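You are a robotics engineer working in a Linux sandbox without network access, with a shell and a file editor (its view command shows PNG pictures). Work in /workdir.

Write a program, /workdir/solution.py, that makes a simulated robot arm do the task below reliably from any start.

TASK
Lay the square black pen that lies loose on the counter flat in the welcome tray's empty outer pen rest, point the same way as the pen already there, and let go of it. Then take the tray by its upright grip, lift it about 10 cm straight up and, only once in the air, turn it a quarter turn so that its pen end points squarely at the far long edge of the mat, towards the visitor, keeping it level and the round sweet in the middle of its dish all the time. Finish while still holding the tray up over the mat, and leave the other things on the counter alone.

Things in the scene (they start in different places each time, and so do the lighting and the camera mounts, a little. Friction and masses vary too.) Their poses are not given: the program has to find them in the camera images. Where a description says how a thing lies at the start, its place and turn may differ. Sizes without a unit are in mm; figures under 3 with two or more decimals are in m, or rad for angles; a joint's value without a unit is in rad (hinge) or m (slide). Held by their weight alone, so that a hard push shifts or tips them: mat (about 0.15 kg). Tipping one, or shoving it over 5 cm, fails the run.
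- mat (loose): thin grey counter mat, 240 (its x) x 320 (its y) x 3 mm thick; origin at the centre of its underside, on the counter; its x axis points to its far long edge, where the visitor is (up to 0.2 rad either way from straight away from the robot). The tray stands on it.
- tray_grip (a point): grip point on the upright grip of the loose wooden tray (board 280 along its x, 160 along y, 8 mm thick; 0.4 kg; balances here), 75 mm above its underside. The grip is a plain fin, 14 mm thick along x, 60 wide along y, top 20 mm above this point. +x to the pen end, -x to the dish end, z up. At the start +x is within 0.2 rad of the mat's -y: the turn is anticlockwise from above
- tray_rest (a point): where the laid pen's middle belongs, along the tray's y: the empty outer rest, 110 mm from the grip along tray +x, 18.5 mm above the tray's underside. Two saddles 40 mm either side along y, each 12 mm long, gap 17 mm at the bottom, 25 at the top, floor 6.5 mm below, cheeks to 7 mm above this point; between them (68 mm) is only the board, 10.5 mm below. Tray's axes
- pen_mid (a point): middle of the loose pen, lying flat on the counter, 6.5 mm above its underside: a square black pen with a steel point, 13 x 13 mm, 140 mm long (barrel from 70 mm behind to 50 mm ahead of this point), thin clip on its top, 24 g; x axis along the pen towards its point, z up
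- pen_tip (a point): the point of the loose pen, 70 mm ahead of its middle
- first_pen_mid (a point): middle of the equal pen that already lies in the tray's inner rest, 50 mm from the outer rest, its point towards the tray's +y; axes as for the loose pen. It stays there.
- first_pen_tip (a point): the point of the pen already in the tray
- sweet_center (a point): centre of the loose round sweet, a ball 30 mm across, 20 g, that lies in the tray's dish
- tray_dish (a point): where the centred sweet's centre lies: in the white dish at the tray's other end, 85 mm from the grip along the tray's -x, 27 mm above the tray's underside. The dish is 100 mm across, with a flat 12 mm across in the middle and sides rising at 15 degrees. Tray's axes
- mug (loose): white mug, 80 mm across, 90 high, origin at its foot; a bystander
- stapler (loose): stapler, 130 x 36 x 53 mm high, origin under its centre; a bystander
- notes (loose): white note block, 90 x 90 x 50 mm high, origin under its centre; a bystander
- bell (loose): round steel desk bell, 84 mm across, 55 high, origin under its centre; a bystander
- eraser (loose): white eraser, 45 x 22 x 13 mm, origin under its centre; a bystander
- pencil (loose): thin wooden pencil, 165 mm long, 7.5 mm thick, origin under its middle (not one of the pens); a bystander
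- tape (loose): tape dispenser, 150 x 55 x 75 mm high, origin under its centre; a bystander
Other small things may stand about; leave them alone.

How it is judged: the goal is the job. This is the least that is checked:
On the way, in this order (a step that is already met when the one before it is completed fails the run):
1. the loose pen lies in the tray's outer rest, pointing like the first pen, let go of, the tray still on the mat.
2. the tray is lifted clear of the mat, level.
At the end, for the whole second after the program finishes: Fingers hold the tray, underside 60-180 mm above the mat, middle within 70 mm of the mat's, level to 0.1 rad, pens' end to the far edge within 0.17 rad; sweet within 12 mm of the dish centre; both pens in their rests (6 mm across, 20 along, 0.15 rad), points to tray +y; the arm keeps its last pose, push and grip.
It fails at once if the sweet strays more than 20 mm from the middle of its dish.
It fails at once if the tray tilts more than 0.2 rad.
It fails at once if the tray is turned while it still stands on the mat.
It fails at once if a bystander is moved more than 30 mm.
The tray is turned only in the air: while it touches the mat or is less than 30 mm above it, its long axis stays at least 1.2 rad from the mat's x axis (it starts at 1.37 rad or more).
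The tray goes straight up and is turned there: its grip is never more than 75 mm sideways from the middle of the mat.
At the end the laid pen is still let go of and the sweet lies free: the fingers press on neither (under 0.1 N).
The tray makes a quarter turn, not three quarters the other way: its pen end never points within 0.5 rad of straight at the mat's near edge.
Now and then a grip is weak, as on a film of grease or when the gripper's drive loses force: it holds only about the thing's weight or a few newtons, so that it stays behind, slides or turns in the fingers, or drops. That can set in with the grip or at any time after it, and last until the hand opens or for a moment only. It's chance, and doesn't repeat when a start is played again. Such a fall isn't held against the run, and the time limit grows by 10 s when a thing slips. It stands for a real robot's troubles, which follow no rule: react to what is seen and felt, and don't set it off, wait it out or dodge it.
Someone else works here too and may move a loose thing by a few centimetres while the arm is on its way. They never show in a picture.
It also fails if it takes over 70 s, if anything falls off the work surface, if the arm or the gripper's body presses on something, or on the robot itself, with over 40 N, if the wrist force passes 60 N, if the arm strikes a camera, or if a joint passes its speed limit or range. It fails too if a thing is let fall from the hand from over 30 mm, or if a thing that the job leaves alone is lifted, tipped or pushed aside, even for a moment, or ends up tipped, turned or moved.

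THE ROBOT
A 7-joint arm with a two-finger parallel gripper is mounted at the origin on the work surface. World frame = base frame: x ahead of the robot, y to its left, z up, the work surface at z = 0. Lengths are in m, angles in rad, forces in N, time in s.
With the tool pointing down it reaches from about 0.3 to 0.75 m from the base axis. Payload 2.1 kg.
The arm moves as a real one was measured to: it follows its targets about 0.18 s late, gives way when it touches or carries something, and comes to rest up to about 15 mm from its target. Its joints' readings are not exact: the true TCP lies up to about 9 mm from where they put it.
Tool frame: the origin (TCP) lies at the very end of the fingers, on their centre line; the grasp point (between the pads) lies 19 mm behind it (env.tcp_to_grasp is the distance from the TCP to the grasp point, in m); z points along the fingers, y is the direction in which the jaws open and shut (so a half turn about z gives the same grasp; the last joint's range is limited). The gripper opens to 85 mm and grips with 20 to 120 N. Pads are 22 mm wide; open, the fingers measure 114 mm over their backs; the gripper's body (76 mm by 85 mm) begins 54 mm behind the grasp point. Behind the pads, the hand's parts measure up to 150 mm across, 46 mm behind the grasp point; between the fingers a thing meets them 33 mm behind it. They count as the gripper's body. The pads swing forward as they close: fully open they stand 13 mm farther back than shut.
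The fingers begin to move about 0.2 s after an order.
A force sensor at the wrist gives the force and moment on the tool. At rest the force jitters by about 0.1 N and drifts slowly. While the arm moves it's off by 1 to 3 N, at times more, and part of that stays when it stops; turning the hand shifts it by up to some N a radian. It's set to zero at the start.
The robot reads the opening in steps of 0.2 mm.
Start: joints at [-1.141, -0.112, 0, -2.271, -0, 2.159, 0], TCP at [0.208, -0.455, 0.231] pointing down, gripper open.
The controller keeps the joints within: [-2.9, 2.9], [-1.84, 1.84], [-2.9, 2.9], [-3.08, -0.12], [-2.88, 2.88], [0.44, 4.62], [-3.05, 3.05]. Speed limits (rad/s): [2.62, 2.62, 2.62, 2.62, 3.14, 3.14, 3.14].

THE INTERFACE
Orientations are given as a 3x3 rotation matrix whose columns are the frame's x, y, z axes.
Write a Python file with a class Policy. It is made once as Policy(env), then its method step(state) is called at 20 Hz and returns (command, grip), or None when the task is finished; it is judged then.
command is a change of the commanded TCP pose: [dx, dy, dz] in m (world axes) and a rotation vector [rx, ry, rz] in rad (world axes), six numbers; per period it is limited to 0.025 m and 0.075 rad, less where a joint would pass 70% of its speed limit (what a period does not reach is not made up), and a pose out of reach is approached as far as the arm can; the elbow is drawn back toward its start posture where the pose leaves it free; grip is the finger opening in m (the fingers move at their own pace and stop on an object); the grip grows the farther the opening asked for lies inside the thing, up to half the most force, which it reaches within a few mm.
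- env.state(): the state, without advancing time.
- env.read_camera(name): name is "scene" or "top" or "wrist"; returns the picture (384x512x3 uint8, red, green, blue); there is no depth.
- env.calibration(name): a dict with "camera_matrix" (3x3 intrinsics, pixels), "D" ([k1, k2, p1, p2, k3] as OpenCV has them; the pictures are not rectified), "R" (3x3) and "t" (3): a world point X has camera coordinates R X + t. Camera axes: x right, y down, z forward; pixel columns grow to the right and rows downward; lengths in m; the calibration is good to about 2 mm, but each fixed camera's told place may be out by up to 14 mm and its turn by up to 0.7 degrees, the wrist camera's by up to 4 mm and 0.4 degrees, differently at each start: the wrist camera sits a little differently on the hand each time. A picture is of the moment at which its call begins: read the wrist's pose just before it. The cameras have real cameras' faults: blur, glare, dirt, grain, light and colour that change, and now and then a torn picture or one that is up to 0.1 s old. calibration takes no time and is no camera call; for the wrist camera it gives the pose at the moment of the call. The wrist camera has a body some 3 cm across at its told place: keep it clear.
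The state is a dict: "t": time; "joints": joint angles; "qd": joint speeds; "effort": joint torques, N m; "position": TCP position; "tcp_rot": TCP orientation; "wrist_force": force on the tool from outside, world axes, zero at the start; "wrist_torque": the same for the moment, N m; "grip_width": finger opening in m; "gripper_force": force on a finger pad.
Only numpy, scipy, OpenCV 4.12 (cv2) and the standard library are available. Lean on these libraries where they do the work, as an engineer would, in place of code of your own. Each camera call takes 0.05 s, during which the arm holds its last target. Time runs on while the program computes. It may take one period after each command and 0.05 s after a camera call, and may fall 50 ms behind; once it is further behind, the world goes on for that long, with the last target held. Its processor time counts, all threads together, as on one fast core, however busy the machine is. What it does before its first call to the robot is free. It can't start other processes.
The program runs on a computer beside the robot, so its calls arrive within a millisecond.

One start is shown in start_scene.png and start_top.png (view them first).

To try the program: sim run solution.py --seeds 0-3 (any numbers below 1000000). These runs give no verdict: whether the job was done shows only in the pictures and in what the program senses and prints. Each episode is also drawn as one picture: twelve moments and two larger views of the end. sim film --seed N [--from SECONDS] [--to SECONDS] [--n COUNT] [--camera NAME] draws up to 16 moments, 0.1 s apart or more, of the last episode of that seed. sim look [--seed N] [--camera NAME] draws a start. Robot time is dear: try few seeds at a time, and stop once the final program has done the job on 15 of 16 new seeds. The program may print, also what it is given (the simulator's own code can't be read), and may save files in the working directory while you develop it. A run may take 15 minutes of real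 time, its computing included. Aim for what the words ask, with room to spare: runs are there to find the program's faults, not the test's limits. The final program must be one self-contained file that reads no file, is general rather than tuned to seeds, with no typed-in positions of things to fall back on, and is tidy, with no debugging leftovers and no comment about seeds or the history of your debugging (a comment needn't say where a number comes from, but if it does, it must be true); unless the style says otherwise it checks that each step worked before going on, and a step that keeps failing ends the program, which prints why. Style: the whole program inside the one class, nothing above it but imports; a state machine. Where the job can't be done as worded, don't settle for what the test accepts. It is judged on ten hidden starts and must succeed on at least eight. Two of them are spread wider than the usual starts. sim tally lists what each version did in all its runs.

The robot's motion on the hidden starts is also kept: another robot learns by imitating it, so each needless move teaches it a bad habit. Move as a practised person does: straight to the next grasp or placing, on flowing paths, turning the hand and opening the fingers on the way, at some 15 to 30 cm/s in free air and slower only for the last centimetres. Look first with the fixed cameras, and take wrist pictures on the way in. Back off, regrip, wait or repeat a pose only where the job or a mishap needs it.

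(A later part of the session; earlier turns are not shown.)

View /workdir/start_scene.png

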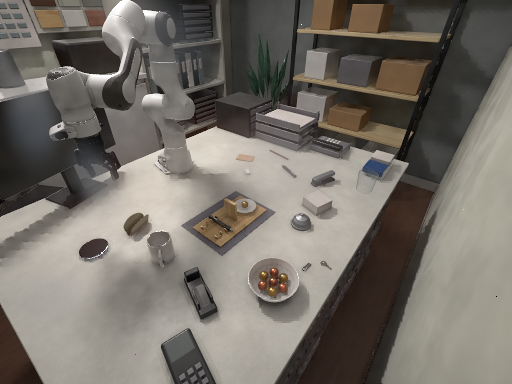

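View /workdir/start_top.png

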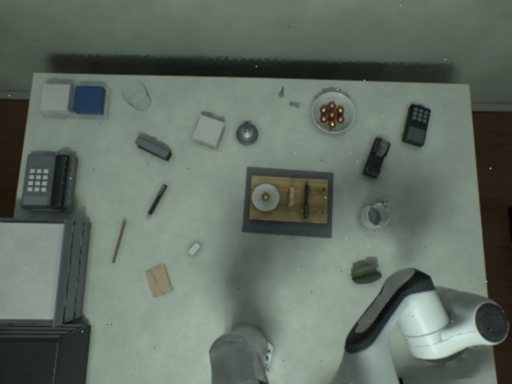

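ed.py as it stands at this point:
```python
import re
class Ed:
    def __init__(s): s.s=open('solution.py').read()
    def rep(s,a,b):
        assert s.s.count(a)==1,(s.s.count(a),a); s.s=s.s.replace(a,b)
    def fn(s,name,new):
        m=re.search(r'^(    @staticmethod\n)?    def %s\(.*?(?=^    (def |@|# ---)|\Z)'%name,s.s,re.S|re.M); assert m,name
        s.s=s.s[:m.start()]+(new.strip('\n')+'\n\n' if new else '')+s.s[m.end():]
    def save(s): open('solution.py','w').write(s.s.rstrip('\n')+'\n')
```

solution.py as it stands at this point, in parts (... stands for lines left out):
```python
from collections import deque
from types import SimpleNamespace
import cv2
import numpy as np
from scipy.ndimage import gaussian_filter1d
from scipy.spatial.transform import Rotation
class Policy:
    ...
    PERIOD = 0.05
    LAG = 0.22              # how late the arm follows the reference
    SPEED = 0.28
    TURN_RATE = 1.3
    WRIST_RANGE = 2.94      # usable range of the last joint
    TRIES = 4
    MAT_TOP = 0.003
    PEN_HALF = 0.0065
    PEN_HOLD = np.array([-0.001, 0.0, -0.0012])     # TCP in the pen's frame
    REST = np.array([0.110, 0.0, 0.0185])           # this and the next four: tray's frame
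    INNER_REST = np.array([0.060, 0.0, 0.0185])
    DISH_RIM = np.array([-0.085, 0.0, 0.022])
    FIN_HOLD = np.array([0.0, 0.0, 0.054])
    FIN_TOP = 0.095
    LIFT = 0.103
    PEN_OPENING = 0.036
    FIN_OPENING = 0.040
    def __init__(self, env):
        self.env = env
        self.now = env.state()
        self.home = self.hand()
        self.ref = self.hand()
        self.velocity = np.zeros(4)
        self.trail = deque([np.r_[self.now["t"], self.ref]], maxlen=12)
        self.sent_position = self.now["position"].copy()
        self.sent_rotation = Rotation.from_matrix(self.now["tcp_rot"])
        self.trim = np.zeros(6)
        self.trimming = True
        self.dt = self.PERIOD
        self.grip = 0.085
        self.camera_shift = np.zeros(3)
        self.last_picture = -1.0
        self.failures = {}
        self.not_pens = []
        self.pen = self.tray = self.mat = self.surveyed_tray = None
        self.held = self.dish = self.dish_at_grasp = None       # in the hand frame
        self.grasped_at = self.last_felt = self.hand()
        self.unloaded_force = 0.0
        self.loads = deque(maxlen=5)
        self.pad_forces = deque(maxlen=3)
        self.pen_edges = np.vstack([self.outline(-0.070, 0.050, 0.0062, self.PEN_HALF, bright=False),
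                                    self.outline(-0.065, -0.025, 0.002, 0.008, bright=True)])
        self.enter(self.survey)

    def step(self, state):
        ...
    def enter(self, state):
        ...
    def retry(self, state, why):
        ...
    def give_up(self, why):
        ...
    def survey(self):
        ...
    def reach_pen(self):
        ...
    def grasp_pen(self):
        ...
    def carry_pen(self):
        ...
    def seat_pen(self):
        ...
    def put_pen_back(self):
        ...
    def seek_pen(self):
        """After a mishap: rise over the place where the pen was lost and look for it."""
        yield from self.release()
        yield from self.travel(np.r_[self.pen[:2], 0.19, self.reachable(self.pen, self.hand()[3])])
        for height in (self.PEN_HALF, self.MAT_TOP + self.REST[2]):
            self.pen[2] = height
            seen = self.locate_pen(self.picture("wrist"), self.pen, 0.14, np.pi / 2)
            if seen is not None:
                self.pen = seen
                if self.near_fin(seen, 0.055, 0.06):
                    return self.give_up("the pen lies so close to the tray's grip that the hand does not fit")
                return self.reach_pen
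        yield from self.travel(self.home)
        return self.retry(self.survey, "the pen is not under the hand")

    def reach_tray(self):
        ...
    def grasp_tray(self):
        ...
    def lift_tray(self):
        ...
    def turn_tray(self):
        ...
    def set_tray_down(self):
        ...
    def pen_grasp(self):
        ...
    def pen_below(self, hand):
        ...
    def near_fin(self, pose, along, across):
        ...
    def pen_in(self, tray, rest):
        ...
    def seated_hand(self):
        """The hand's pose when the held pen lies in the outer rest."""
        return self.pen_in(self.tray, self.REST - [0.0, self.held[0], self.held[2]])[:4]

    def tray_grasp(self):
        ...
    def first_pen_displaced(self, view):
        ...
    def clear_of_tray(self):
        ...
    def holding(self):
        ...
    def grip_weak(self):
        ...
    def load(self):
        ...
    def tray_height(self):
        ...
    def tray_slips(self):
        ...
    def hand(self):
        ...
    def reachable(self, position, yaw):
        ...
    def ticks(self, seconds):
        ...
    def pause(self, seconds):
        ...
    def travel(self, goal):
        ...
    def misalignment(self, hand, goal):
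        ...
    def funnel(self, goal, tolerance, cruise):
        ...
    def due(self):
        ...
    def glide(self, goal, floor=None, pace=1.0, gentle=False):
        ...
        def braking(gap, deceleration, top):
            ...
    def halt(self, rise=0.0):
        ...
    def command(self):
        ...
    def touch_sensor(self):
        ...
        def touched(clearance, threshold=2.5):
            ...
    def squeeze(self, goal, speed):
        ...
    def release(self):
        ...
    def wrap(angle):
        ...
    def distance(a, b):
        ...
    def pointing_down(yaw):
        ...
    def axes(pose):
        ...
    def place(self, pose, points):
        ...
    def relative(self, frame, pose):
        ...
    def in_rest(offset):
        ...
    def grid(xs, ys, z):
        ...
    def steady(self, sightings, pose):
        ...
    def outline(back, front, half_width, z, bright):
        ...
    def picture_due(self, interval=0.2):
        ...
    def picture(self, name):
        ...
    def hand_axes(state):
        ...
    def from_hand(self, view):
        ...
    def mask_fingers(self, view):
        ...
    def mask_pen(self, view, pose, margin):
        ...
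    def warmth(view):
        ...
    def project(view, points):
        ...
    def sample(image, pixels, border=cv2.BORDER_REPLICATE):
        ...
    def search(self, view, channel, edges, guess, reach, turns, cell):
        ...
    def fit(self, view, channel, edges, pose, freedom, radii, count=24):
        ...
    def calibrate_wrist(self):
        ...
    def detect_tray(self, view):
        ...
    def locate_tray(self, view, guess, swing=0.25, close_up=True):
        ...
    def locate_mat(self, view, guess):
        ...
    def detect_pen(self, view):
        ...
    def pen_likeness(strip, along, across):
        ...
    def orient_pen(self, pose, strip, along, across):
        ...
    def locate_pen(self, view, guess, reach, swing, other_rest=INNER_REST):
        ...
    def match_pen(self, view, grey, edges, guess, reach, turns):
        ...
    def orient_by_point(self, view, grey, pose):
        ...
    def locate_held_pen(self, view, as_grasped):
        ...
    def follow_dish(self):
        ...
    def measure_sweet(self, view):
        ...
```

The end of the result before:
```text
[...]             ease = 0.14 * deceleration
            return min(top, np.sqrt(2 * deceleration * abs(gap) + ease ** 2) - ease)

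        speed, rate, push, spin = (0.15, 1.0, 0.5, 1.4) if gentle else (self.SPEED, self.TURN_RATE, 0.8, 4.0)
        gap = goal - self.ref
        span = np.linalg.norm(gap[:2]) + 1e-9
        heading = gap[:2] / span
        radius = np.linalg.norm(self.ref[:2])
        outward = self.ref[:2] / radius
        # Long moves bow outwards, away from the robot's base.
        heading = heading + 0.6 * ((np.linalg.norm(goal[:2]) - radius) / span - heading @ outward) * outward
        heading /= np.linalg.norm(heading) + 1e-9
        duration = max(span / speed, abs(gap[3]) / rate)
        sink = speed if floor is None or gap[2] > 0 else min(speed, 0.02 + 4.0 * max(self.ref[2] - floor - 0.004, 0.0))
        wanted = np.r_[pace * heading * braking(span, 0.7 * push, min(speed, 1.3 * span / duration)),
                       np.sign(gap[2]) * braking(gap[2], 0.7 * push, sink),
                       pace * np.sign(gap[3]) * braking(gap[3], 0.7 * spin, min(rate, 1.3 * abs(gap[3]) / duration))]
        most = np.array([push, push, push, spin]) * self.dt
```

```bash
cd /workdir; cat > e7.py <<'E'
from ed import Ed
e=Ed()
e.rep('''        return self.pen_in(self.tray, self.REST - [0.0, self.held[0], self.held[2]])[:4]
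''','''        ahead, left, up = self.held[:3]
        return self.pen_in(self.tray, self.REST - [-left, ahead, up])[:4]
''')
e.rep('''does not fit")
                return self.reach_pen
''','''does not fit")
                laid = self.in_rest(self.relative(self.pen_in(self.tray, self.REST), seen))
                return self.reach_tray if laid else self.reach_pen
''')
e.rep('''        self.enter(self.survey)
''','''        self.running = self.survey()
''')
e.save()
E
python3 e7.py; awk 'length>120{print FNR": "length}' solution.py; sed -n '470,$p' solution.py; sim run solution.py --seeds 100-107 | tee o1.txt
cat > mt.py <<'E'
import sys,re,cv2,numpy as np
T=[]
for f in re.findall(r'picture: (\S+)',open(sys.argv[1]).read()):
    im=cv2.imread(f); T.append(np.hstack([cv2.resize(im[675:,:600],(480,360),interpolation=3),cv2.resize(im[675:,600:],(480,360),interpolation=3)]))
cv2.imwrite('d/s.png',np.vstack([np.hstack(T[i:i+2]) for i in range(0,len(T),2)]))
E
python3 mt.py o1.txt
```

View /workdir/d/s.png

```text
717: 121
                       np.sign(gap[2]) * braking(gap[2], 0.7 * push, sink),
                       pace * np.sign(gap[3]) * braking(gap[3], 0.7 * spin, min(rate, 1.3 * abs(gap[3]) / duration))]
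        most = np.array([push, push, push, spin]) * self.dt
        self.velocity += np.clip(wanted - self.velocity, -most, most)
        self.ref = self.ref + self.velocity * self.dt

    def halt(self, rise=0.0):
        """Stop, and take the reference back to the height at which the hand really is."""
        self.velocity[:] = 0.0
        self.ref[2] = self.now["position"][2] + rise
        for past in self.trail:
            past[3] = self.ref[2]

    def command(self):
        """The step to the reference, plus a PI correction against friction and sag."""
        self.trail.append(np.r_[self.now["t"], self.ref])
        error = np.zeros(6)
        if self.trimming:
            due = self.due()
            twist = self.pointing_down(due[3]) * Rotation.from_matrix(self.now["tcp_rot"]).inv()
            error = np.r_[due[:3] - self.now["position"], twist.as_rotvec()]
            lead = np.abs(self.ref - due)
            across = np.linalg.norm(lead[:2]) / 0.012
            haste = np.array([across, across, lead[2] / 0.008, across, across, lead[3] / 0.03])
            error /= 1 + haste ** 2
            self.trim += 3.0 * self.dt * error
            most = np.array([0.03, 0.03, 0.02, 0.08, 0.08, 0.2])
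            self.trim = np.clip(self.trim, -most, most)
        correction = self.trim + 0.5 * error
        move = self.ref[:3] + correction[:3] - self.sent_position
        aim = Rotation.from_rotvec(correction[3:]) * self.pointing_down(self.ref[3])
        turn = (aim * self.sent_rotation.inv()).as_rotvec()
        x, y = self.sent_position[:2]
        last_joint = (x * move[1] - y * move[0]) / (x * x + y * y) - turn[2]
        move /= max(1.0, np.linalg.norm(move) / 0.024, abs(last_joint) / 0.1)
        turn /= max(1.0, np.linalg.norm(turn) / 0.074, abs(last_joint) / 0.1)
        self.sent_position += move
        self.sent_rotation = Rotation.from_rotvec(turn) * self.sent_rotation
        return np.r_[move, turn]

    def touch_sensor(self):
        """A test for contact from below; it takes its zero while the hand is still clear."""
        free = deque([self.now["wrist_force"][2]], maxlen=12)

        def touched(clearance, threshold=2.5):
            force = self.now["wrist_force"][2]
            if clearance > 0.012:
                free.append(force)
            return force - np.median(free) > (threshold if clearance < 0.025 else 8.0)
        return touched

    def squeeze(self, goal, speed):
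        """Close the fingers as the hand settles on the goal; returns whether they hold something."""
        widths, forces = deque(maxlen=3), [self.now["wrist_force"][2]]
        for _ in self.ticks(2.0):
            self.grip = self.grip - speed * self.dt if self.grip > 0.013 else 0.0
            widths.append(self.now["grip_width"])
            if widths[-1] > 0.02:
                forces.append(self.now["wrist_force"][2])
            elif self.grip == 0.0 and np.ptp(widths) < 0.0005:
                break
            self.glide(goal)
            yield
        self.grasped_at, self.unloaded_force = self.hand(), np.median(forces)
        return self.holding()

    def release(self):
        self.grip = self.PEN_OPENING
        self.velocity[:] = 0.0
        self.trimming = False
        for _ in self.ticks(1.0):
            if self.now["grip_width"] > 0.018:
                break
            yield
        self.trimming = True

    # ---------------------------------------------------------------- geometry

    @staticmethod
    def wrap(angle):
        return (angle + np.pi) % (2 * np.pi) - np.pi

    @staticmethod
    def distance(a, b):
        return np.hypot(a[0] - b[0], a[1] - b[1])

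    @staticmethod
    def pointing_down(yaw):
        return Rotation.from_euler("ZX", [yaw, np.pi])

    @staticmethod
    def axes(pose):
        return Rotation.from_euler("ZY", pose[3:5]).as_matrix()

    def place(self, pose, points):
        return points @ self.axes(pose).T + pose[:3]

    def relative(self, frame, pose):
        return np.r_[(pose[:3] - frame[:3]) @ self.axes(frame), self.wrap(pose[3] - frame[3]), pose[4]]

    @staticmethod
    def in_rest(offset):
        return bool(np.all(np.abs(offset[:4]) < [0.017, 0.0055, 0.009, 0.12]))

    @staticmethod
    def grid(xs, ys, z):
        x, y = np.meshgrid(xs, ys, indexing="ij")
        return np.stack([x, y, np.full_like(x, z)], axis=-1)

    def steady(self, sightings, pose):
        """Median of the latest sightings, which outvotes a torn or stale picture."""
        if sightings and abs(self.wrap(pose[3] - sightings[-1][3])) > 1.0:
            sightings.clear()
        sightings.append(pose)
        poses = np.array(sightings)
        poses[:, 3] = pose[3] + self.wrap(poses[:, 3] - pose[3])
        return np.median(poses, axis=0)

    @staticmethod
    def outline(back, front, half_width, z, bright):
        """A rectangle's two sides and two ends, each as (start, end, way to the brighter side)."""
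        sign = -1.0 if bright else 1.0
        inset = min(0.005, 0.35 * half_width)
        sides = [[(back + inset, side * half_width, z), (front - inset, side * half_width, z), (0, side * sign, 0)]
                 for side in (1, -1)]
        ends = [[(x, inset - half_width, z), (x, half_width - inset, z), (side * sign, 0, 0)]
                for side, x in ((1, front), (-1, back))]
        return np.array(sides + ends)

    # ------------------------------------------------------------------ vision

    def picture_due(self, interval=0.2):
        return self.now["t"] - self.last_picture > interval - 0.01

    def picture(self, name):
        """A picture as log intensities, with its calibration and a mask of usable pixels."""
        state, told = self.env.state(), self.env.calibration(name)
        image = cv2.GaussianBlur(self.env.read_camera(name), (3, 3), 0.6)
        view = SimpleNamespace(log=cv2.log(image.astype(np.float32) + 12.0), R=told["R"], t=told["t"],
                               K=told["camera_matrix"], D=told["D"], state=state,
                               usable=np.ones(image.shape[:2], np.uint8))
        if name == "wrist":
            self.last_picture = state["t"]
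            view.t = view.t + view.R @ self.hand_axes(state) @ self.camera_shift
            self.mask_fingers(view)
        return view

    @staticmethod
    def hand_axes(state):
        return state["tcp_rot"] * [1, -1, -1]

    def from_hand(self, view):
        """The same picture and mask, calibrated in the hand frame."""
        return SimpleNamespace(log=view.log, usable=view.usable, K=view.K, D=view.D,
                               R=view.R @ self.hand_axes(view.state),
                               t=view.t + view.R @ view.state["position"])

    def mask_fingers(self, view):
        half = view.state["grip_width"] / 2
        tips = self.project(self.from_hand(view), np.array([[-0.011, -half, -0.002], [-0.011, half, -0.002]]))
        left = [(7, -7), (-27, -7), (-70, 42), (-125, 48), (-260, 130), (-260, 200), (-25, 200), (9, 55)]
        right = [(-7, -7), (40, -7), (58, 45), (115, 48), (270, 160), (-50, 200), (-35, 105), (-10, 55)]
        for tip, shape in zip(tips, (left, right)):
            cv2.fillPoly(view.usable, [np.int32(tip + shape)], 0)
        view.usable[-35:] = 0

    def mask_pen(self, view, pose, margin):
        """Blank out a pen that lies at a known pose."""
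        reach, side = 0.07 + 3 * margin, self.PEN_HALF + margin
        corners = self.grid([-reach, reach], [-side, side], 0.004).reshape(-1, 3)
        cv2.fillConvexPoly(view.usable, cv2.convexHull(np.int32(self.project(view, self.place(pose, corners)))), 0)

    @staticmethod
    def warmth(view):
        """Red over blue: high on wood and on the sweet, whatever the brightness."""
        return cv2.blur(view.log[..., 0] - view.log[..., 2], (3, 3))

    @staticmethod
    def project(view, points):
        seen = points @ view.R.T + view.t
        flat = seen[..., :2] / np.maximum(seen[..., 2:], 1e-3)
        r2 = np.sum(flat ** 2, axis=-1, keepdims=True)
        return flat * (1 + view.D[0] * r2 + view.D[1] * r2 ** 2) * np.diag(view.K)[:2] + view.K[:2, 2]

    @staticmethod
    def sample(image, pixels, border=cv2.BORDER_REPLICATE):
        return cv2.remap(image, pixels.astype(np.float32), None, cv2.INTER_LINEAR, borderMode=border)

    def search(self, view, channel, edges, guess, reach, turns, cell):
        """The pose near a guess at which the picture best shows the edges, on a coarse grid."""
        slack = int(reach / cell)
        ends = np.round(edges[:, :2, :2] / cell).astype(int)
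        extent = np.abs(ends).max(axis=(0, 1)) + 2
        rows, columns = extent + slack
        radius = int(np.hypot(rows, columns))
        steps = np.arange(-radius, radius + 1) * cell
        pixels = self.project(view, self.grid(steps + guess[0], steps + guess[1], guess[2] + edges[:, 0, 2].max()))
        plan = self.sample(channel, pixels)
        usable = cv2.erode(self.sample(view.usable, pixels, cv2.BORDER_CONSTANT), None).astype(np.float32)
        plan = np.dstack([plan, usable])
        best, found = -1.0, guess
        for yaw in guess[3] + turns:
            turn = self.axes(np.r_[0, 0, 0, yaw, 0])[:2, :2]
            swapped = turn[::-1, ::-1]
            warp = np.c_[swapped, radius - swapped @ [columns, rows]]
            level, usable = cv2.split(cv2.warpAffine(plan, warp, (2 * columns + 1, 2 * rows + 1),
                                                     flags=cv2.INTER_LINEAR | cv2.WARP_INVERSE_MAP))
            slopes = [cv2.Sobel(level, cv2.CV_32F, axis, 1 - axis, scale=0.25) * usable for axis in (0, 1)]
            score = 0.0
            for (start, end), normal in zip(ends, edges[:, 2]):
                axis = int(abs(normal[1]))
                length = end - start + 1
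                summed = cv2.boxFilter(np.clip(float(normal[axis]) * slopes[axis], -0.05, 0.15), -1,
                                       (int(length[1]), int(length[0])), anchor=(0, 0), normalize=False)
                row, column = start + extent
                score = score + summed[row:row + 2 * slack + 1, column:column + 2 * slack + 1] / length.max() ** 0.5
            _, peak, _, (column, row) = cv2.minMaxLoc(score)
            if peak > best:
                best = peak
                found = np.r_[guess[:2] + turn @ [row - slack, column - slack] * cell, guess[2], yaw, 0.0]
        return found

    def fit(self, view, channel, edges, pose, freedom, radii, count=24):
        """Fit the edges to the picture to a fraction of a pixel, ignoring outliers.

        freedom says how far each part of the pose may be off, and radii how many pixels to
        look around in each round. Returns the pose and, per edge, the share of it found.
        """
        counts = np.clip(np.linalg.norm(edges[:, 1] - edges[:, 0], axis=1) / 0.0007, 3, count).astype(int)
        points = np.vstack([np.linspace(start, end, n) for (start, end, _), n in zip(edges, counts)])
        owner = np.repeat(np.arange(len(edges)), counts)
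        along = (edges[:, 1] - edges[:, 0])[owner]
        free = np.flatnonzero(freedom)
        stiffness = 1.0 / np.array(freedom)[free]
        prior, pose = pose, pose.copy()
        channel = np.ascontiguousarray(channel)
        for radius in radii:
            pixels = self.project(view, self.place(pose, points))
            normal = (self.project(view, self.place(pose, points + 0.01 * along)) - pixels)[:, ::-1] * [1, -1]
            brighter = self.project(view, self.place(pose, points + 0.001 * edges[owner, 2])) - pixels
            normal *= (np.sign(np.sum(normal * brighter, axis=1)) / np.linalg.norm(normal, axis=1))[:, None]
            offsets = np.arange(-radius - 1, radius + 1.1, 0.25)
            profile = self.sample(channel, pixels[:, None] + offsets[:, None] * normal[:, None])
            slope = 4 * gaussian_filter1d(profile, 3, axis=1, order=1, mode="nearest")
            shift = offsets[slope.argmax(axis=1)]
            usable = self.sample(view.usable, np.array([pixels, pixels + shift[:, None] * normal]), cv2.BORDER_CONSTANT)
            valid = (slope.max(axis=1) > 0.015) & usable.all(axis=0)
            jacobian = np.stack([np.sum((self.project(view, self.place(pose + nudge, points)) - pixels) * normal, axis=1)
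                                 for nudge in 1e-4 * np.eye(5)[free]], axis=1) / 1e-4
            weight = valid / np.sqrt(1 + (2 * shift / radius) ** 2)
            for _ in range(6):
                change = np.linalg.lstsq(np.vstack([jacobian * weight[:, None], np.diag(stiffness)]),
                                         np.r_[shift * weight, (prior - pose)[free] * stiffness], rcond=None)[0]
                residual = shift - jacobian @ change
                weight = valid / np.sqrt(1 + (residual / 0.7) ** 2)
            pose[free] += change
        return pose, np.bincount(owner, valid & (np.abs(residual) < 1.5)) / counts

    def calibrate_wrist(self):
        """Correct the wrist camera's told place by where it sees the wide open pads."""
        edges = []
        for side in (1, -1):
            y = side * 0.043
            edges += [[(-0.007, y, 0.013), (0.007, y, 0.013), (0, -side, 0)],
                      [(-0.011, y + side * 0.0012, 0.0138), (-0.011, y + side * 0.0057, 0.0138), (-1, 0, 0)],
                      [(0.0097, y, 0.018), (0.0097, y, 0.033), (0, -side, 0)]]
        view = self.from_hand(self.picture("wrist"))
        pose, found = self.fit(view, view.log.mean(axis=2), np.array(edges), np.zeros(5),
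                               [0.01, 0.01, 0.01, 0, 0], [16, 10, 5, 3], count=12)
        if found.mean() > 0.6 and np.linalg.norm(pose[:3]) < 0.008:
            self.camera_shift += pose[:3]

    def detect_tray(self, view):
        """Find the wooden board anywhere on the counter by its colour and size."""
        plane = self.grid(np.arange(0.15, 0.9, 0.004), np.arange(-0.7, 0.7, 0.004), 0.011)
        warmth = self.sample(self.warmth(view), self.project(view, plane))
        wood = cv2.morphologyEx(np.uint8(warmth > np.median(warmth) + 0.15), cv2.MORPH_OPEN, np.ones((2, 2)))
        wood = cv2.morphologyEx(wood, cv2.MORPH_CLOSE, np.ones((9, 9)))
        candidates = []
        for contour in cv2.findContours(wood, cv2.RETR_LIST, cv2.CHAIN_APPROX_SIMPLE)[0]:
            centre, size, _ = cv2.minAreaRect(np.float32(plane[contour[:, 0, 1], contour[:, 0, 0], :2]))
            candidates.append((abs(max(size) - 0.28) + abs(min(size) - 0.16), centre))
        for _, centre in sorted(candidates)[:2]:
            tray = self.locate_tray(view, np.r_[centre, self.MAT_TOP, -np.pi / 2, 0.0], 0.7, close_up=False)
            if tray is not None:
                return tray
        return None

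    def locate_tray(self, view, guess, swing=0.25, close_up=True):
        """The tray's pose near a guess, from the board's outline; None if it is not there."""
        edges = self.outline(-0.14, 0.14, 0.08, 0.008, bright=True)
        warmth = self.warmth(view)
        surface = self.grid(np.arange(-0.14, 0.14, 0.005), np.arange(-0.08, 0.08, 0.005), 0.008)
        pixels = self.project(view, self.place(guess, surface))
        wood = self.sample(warmth, pixels)[self.sample(view.usable, pixels, cv2.BORDER_CONSTANT) > 0]
        wood = wood[wood > np.percentile(warmth[::4, ::4], 20) + 0.1]
        if wood.size < 50:
            return None
        # Capping evens out shadows on the wood, and closing paints over the pens.
        warmth = np.minimum(warmth, np.percentile(wood, 25))
        board = cv2.morphologyEx(cv2.blur(warmth, (3, 3)), cv2.MORPH_CLOSE, np.ones((61, 61) if close_up else (9, 9)))
        rough = self.search(view, board, edges, guess, 0.06, np.arange(-swing, swing + 0.01, 0.035), 0.004)
        for rise in (0.003 * close_up, 0.0):
            pose, found = self.fit(view, view.log[..., 0] + warmth, edges, rough, [0.02, 0.02, rise, 0.1, 0],
                                   [9, 4, 3] if close_up else [2, 2], count=50)
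            # The height comes from the board's size, so it takes opposite edges to change it.
            if max(found[:2].min(), found[2:].min()) > 0.3:
                break
        return pose if found[:2].max() > 0.3 and found[2:].max() > 0.25 else None

    def locate_mat(self, view, guess):
        edges = self.outline(-0.12, 0.12, 0.16, self.MAT_TOP, bright=False)
        blue = np.ascontiguousarray(view.log[..., 2])
        pose = self.search(view, blue, edges, guess, 0.06, np.arange(-0.32, 0.33, 0.04), 0.004)
        pose, found = self.fit(view, blue, edges, pose, [0.02, 0.02, 0, 0.1, 0], [3, 2], count=50)
        return pose if found.sum() > 1.0 else None

    def detect_pen(self, view):
        """Find the loose pen anywhere on the counter: a narrow dark bar that is not brown."""
        plane = self.grid(np.arange(0.1, 0.85, 0.003), np.arange(-0.7, 0.7, 0.003), 0.008)
        plan = self.sample(view.log, self.project(view, plane))
        counter = np.median(plan[::4, ::4], axis=(0, 1))
        thin = cv2.morphologyEx(cv2.GaussianBlur(plan[..., 0], (0, 0), 0.7), cv2.MORPH_BLACKHAT,
                                cv2.getStructuringElement(cv2.MORPH_ELLIPSE, (11, 11)))
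        along, across = np.arange(-55, 56) * 0.002, np.arange(-14, 15) * 0.002
        # A pen that has been dropped may be hidden, so a poor likeness will not do then.
        best, found = 0.6 if self.held is None else 0.8, None
        for threshold in (0.13, 0.2, 0.3, 0.5):
            for contour in cv2.findContours(np.uint8(thin > threshold), cv2.RETR_LIST, cv2.CHAIN_APPROX_NONE)[0]:
                points = np.float32(plane[contour[:, 0, 1], contour[:, 0, 0], :2])
                centre, size, _ = cv2.minAreaRect(points)
                if not (0.09 < max(size) < 0.18 and min(size) < 0.04):
                    continue
                dx, dy = cv2.fitLine(points, cv2.DIST_L2, 0, 0.01, 0.01).ravel()[:2]
                pose = np.r_[centre, self.PEN_HALF, np.arctan2(dy, dx), 0.0]
                strip = self.sample(view.log, self.project(view, self.place(pose, self.grid(along, across, 0.002))))
                likeness = self.pen_likeness(strip - counter, along, across)
                if likeness > best and all(self.distance(pose, other) > 0.04 for other in self.not_pens):
                    best, found = likeness, (pose, strip)
        return None if found is None else self.orient_pen(*found, along, across)

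    @staticmethod
    def pen_likeness(strip, along, across):
        """How well a strip of log colour, relative to the counter's, matches the pen."""
        grey, warmth = strip.mean(axis=2), strip[..., 0] - strip[..., 2]
        middle, core, flanks = np.abs(along) < 0.05, np.abs(across) < 0.005, np.abs(across) > 0.017
        bar = cv2.GaussianBlur(np.outer(np.abs(along) < 0.063, np.abs(across) < 0.0075) * 1.0, (0, 0), 1.5)
        shape = -np.corrcoef(bar.ravel(), grey.ravel())[0, 1]
        tints = [np.median(warmth[middle][:, side * across > 0.017]) for side in (1, -1)]
        brown = np.median(warmth[middle][:, core]) - np.mean(tints)
        section = grey[middle].mean(axis=0)
        width = np.sum(section < (section.min() + section.max()) / 2) * (across[1] - across[0])
        darkness = grey[:, flanks].mean(axis=1) - grey[:, core].mean(axis=1)
        length = np.sum(darkness > 0.5 * np.median(darkness[middle])) * (along[1] - along[0])
        lopsided = abs(section[across > 0.019].mean() - section[across < -0.019].mean())
        excess = np.array([brown - 0.05, np.abs(tints).max() - 0.1, width - 0.022, length - 0.138, lopsided - 0.1])
        return shape - np.maximum(excess, 0.0) @ [2.0, 2.0, 20.0, 15.0, 0.8]

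    def orient_pen(self, pose, strip, along, across):
        """Tell the pen's ends apart: it is paler at the clip and fades out at the point."""
        light = np.exp(strip.mean(axis=2))
        beside = np.maximum(light[:, across < -0.019].mean(axis=1), light[:, across > 0.019].mean(axis=1))
        darkness = 1 - light[:, np.abs(across) < 0.007].mean(axis=1) / np.polyval(np.polyfit(along, beside, 1), along)
        fits = []
        for sense in (1, -1):
            for middle in np.arange(-0.024, 0.025, 0.002):
                x = sense * (along - middle)
                barrel = (x > -0.069) & (x < 0.051)
                model = barrel + 0.35 * ((x > 0.051) & (x < 0.073)) - 0.12 * ((x > -0.063) & (x < -0.027))
                basis = gaussian_filter1d(np.c_[model, barrel * x, np.ones_like(x)], 1.5, axis=0)
                fits.append((np.linalg.lstsq(basis, darkness, rcond=None)[1][0], sense, middle))
        _, sense, middle = min(fits)
        return np.r_[self.place(pose, np.array([middle, 0.0, 0.0])), pose[3] + (sense < 0) * np.pi, 0.0]

    def locate_pen(self, view, guess, reach, swing, other_rest=INNER_REST):
        """A pen's pose near a guess, ignoring the pen in other_rest; None if there is none."""
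        view = SimpleNamespace(**{**vars(view), "usable": view.usable.copy()})
        if self.distance(guess, self.tray) < 0.3:
            self.mask_pen(view, self.pen_in(self.tray, other_rest), 0.005)
        grey = view.log.mean(axis=2)
        turns = np.arange(-swing, swing + 0.01, 0.05)
        pose, found = self.match_pen(view, grey, self.pen_edges, guess, reach, np.r_[turns, turns + np.pi])
        if found[:2].mean() > 0.4 and found[2:4].max() > 0.4 and found[4:6].min() > 0.7:
            return pose
        # A pen that has been dropped may lie on its side, with no clip on top.
        pose, found = self.match_pen(view, grey, self.pen_edges[:4], guess, reach, turns)
        strip = self.grid(np.arange(-0.06, 0.01, 0.002), [-0.016, 0.0, 0.016], self.PEN_HALF)
        right, barrel, left = np.median(self.sample(grey, self.project(view, self.place(pose, strip))), axis=0)
        dark = min(left, right) - barrel > 0.15 and (left + right) / 2 - barrel > 0.45
        if dark and found[:2].mean() > 0.45 and found[2:4].max() > 0.4:
            return self.orient_by_point(view, grey, pose)
        return None

    def match_pen(self, view, grey, edges, guess, reach, turns):
        rough = self.search(view, grey, edges, guess, reach, turns, 0.002)
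        highest = 0.035 if self.near_fin(rough, 0.16, 0.1) else 0.014
        for rise in (0.003, 0.0):
            pose, found = self.fit(view, grey, edges, rough, [0.02, 0.02, rise, 0.2, 0], [5, 3, 2])
            # The height comes from the barrel's length, so it takes both ends to change it.
            if found[2:4].min() > 0.6 and -0.004 < pose[2] < highest:
                break
        return pose, found

    def orient_by_point(self, view, grey, pose):
        """Turn a barrel's pose round if the steel point shows beyond its other end."""
        reverse = np.r_[self.place(pose, np.array([-0.02, 0.0, 0.0])), pose[3] + np.pi, 0.0]
        point = self.grid(np.arange(0.053, 0.063, 0.001), np.arange(-0.008, 0.0085, 0.001), 0.0)
        pixels = [self.project(view, self.place(option, point)) for option in (pose, reverse)]
        if not self.sample(view.usable, np.vstack(pixels), cv2.BORDER_CONSTANT).all():
            return pose
        ahead, behind = (np.abs(np.diff(self.sample(grey, end), axis=1)).mean() for end in pixels)
        return reverse if behind > 1.3 * ahead else pose

    def locate_held_pen(self, view, as_grasped):
        """The pen's pose in the hand frame, from its rear half; None if that has moved far."""
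        view = self.from_hand(view)
        edges = np.delete(self.pen_edges, 2, axis=0)
        edges[:2, 1, 0] = -0.018
        pose, found = self.fit(view, view.log.mean(axis=2), edges, np.r_[self.held[:2], as_grasped[2:4], self.held[4]],
                               [0.01, 0.002, 0, 0.01, 0.05], [16, 6, 3])
        return pose if found[:2].mean() > 0.45 or found[3:5].mean() > 0.7 else None

    def follow_dish(self):
        """Update the pose of the dish's rim in the hand frame; returns the picture used."""
        view = self.from_hand(self.picture("wrist"))
        angles = np.linspace(0.0, 2 * np.pi, 60, endpoint=False)
        outward = np.c_[np.cos(angles), np.sin(angles), 0 * angles]
        tangent = 0.001 * np.cross([0, 0, 1], outward)
        edges = np.stack([0.05 * outward - tangent, 0.05 * outward + tangent, -outward], axis=1)
        pose, found = self.fit(view, 2 * view.log[..., 2] - view.log[..., 0], edges, self.dish,
                               [0.01, 0.01, 0.01, 0, 0.05], [30, 12, 5, 2])
        if found.mean() > 0.35:
            self.dish = pose
        return view

    def measure_sweet(self, view):
        """The sweet's distance from the middle of the dish: it is the coloured spot in it."""
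        steps = np.arange(-0.034, 0.0345, 0.001)
        plane = self.grid(steps, steps, 0.005)
        inside = np.linalg.norm(plane[..., :2], axis=-1) < 0.034
        warmth = self.sample(self.warmth(view), self.project(view, self.place(self.dish, plane)))
        pale, warm = np.percentile(warmth[inside], [30, 90])
        spots = cv2.findContours(np.uint8(inside & (warmth > pale + max(0.4 * (warm - pale), 0.1))),
                                 cv2.RETR_EXTERNAL, cv2.CHAIN_APPROX_SIMPLE)[0]
        if not spots:
            return np.inf
        centre, _ = cv2.minEnclosingCircle(max(spots, key=cv2.contourArea))
        return np.linalg.norm(steps[0] + 0.001 * np.array(centre))
seed 100: ran (17.05 s)
  peaks (forces smoothed over 0.04 s; joint_speed as a share of its limit): {'wrist_N': 7.77, 'joint_speed': 0.37}
  printed:
    15.7 s: done
seed 101: ran (16.7 s)
  peaks (forces smoothed over 0.04 s; joint_speed as a share of its limit): {'wrist_N': 6.64, 'joint_speed': 0.38}
  printed:
    15.3 s: done
seed 102: ran (18.0 s)
  peaks (forces smoothed over 0.04 s; joint_speed as a share of its limit): {'wrist_N': 6.25, 'joint_speed': 0.36}; upsets: ['pen was moved 26 mm at 3.3 s']
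  printed:
    16.6 s: done
seed 103: ran (50.02 s, 0.97 s of it while the program computed)
  peaks (forces smoothed over 0.04 s; joint_speed as a share of its limit): {'wrist_N': 23.86, 'joint_speed': 0.41}; upsets: ['pen was moved 18 mm at 2.9 s']
  printed:
    5.6 s: the wrist camera does not show the pen; trying again
    10.0 s: the pen is not under the hand; trying again
    19.5 s: the fingers met something above the pen; trying again
    23.8 s: the pen is not under the hand; trying again
    30.3 s: the fingers met something above the pen; trying again
    34.6 s: the pen is not under the hand; trying again
    44.4 s: the fingers met something above the pen; trying again
    48.7 s: giving up: the pen is not under the hand
seed 104: ran (18.25 s)
  peaks (forces smoothed over 0.04 s; joint_speed as a share of its limit): {'wrist_N': 5.96, 'joint_speed': 0.37}
  printed:
    16.9 s: done
seed 105: ran (19.35 s)
  peaks (forces smoothed over 0.04 s; joint_speed as a share of its limit): {'wrist_N': 5.47, 'joint_speed': 0.36}; upsets: ['pen was moved 29 mm at 3.3 s']
  printed:
    13.4 s: the tray slipped; trying again
    18.0 s: done
seed 106: ran (19.75 s)
  peaks (forces smoothed over 0.04 s; joint_speed as a share of its limit): {'wrist_N': 6.58, 'joint_speed': 0.54}
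  printed:
    5.5 s: the grip on the pen is weak; trying again
    18.4 s: done
seed 107: ran (16.35 s)
  peaks (forces smoothed over 0.04 s; joint_speed as a share of its limit): {'wrist_N': 6.1, 'joint_speed': 0.37}
  printed:
    14.9 s: done
seed 100 drawn, picture: /workdir/pics/film_61_100.png
seed 101 drawn, picture: /workdir/pics/film_61_101.png
seed 102 drawn, picture: /workdir/pics/film_61_102.png
seed 103 drawn, picture: /workdir/pics/film_61_103.png
seed 104 drawn, picture: /workdir/pics/film_61_104.png
seed 105 drawn, picture: /workdir/pics/film_61_105.png
seed 106 drawn, picture: /workdir/pics/film_61_106.png
seed 107 drawn, picture: /workdir/pics/film_61_107.png
8 run
```

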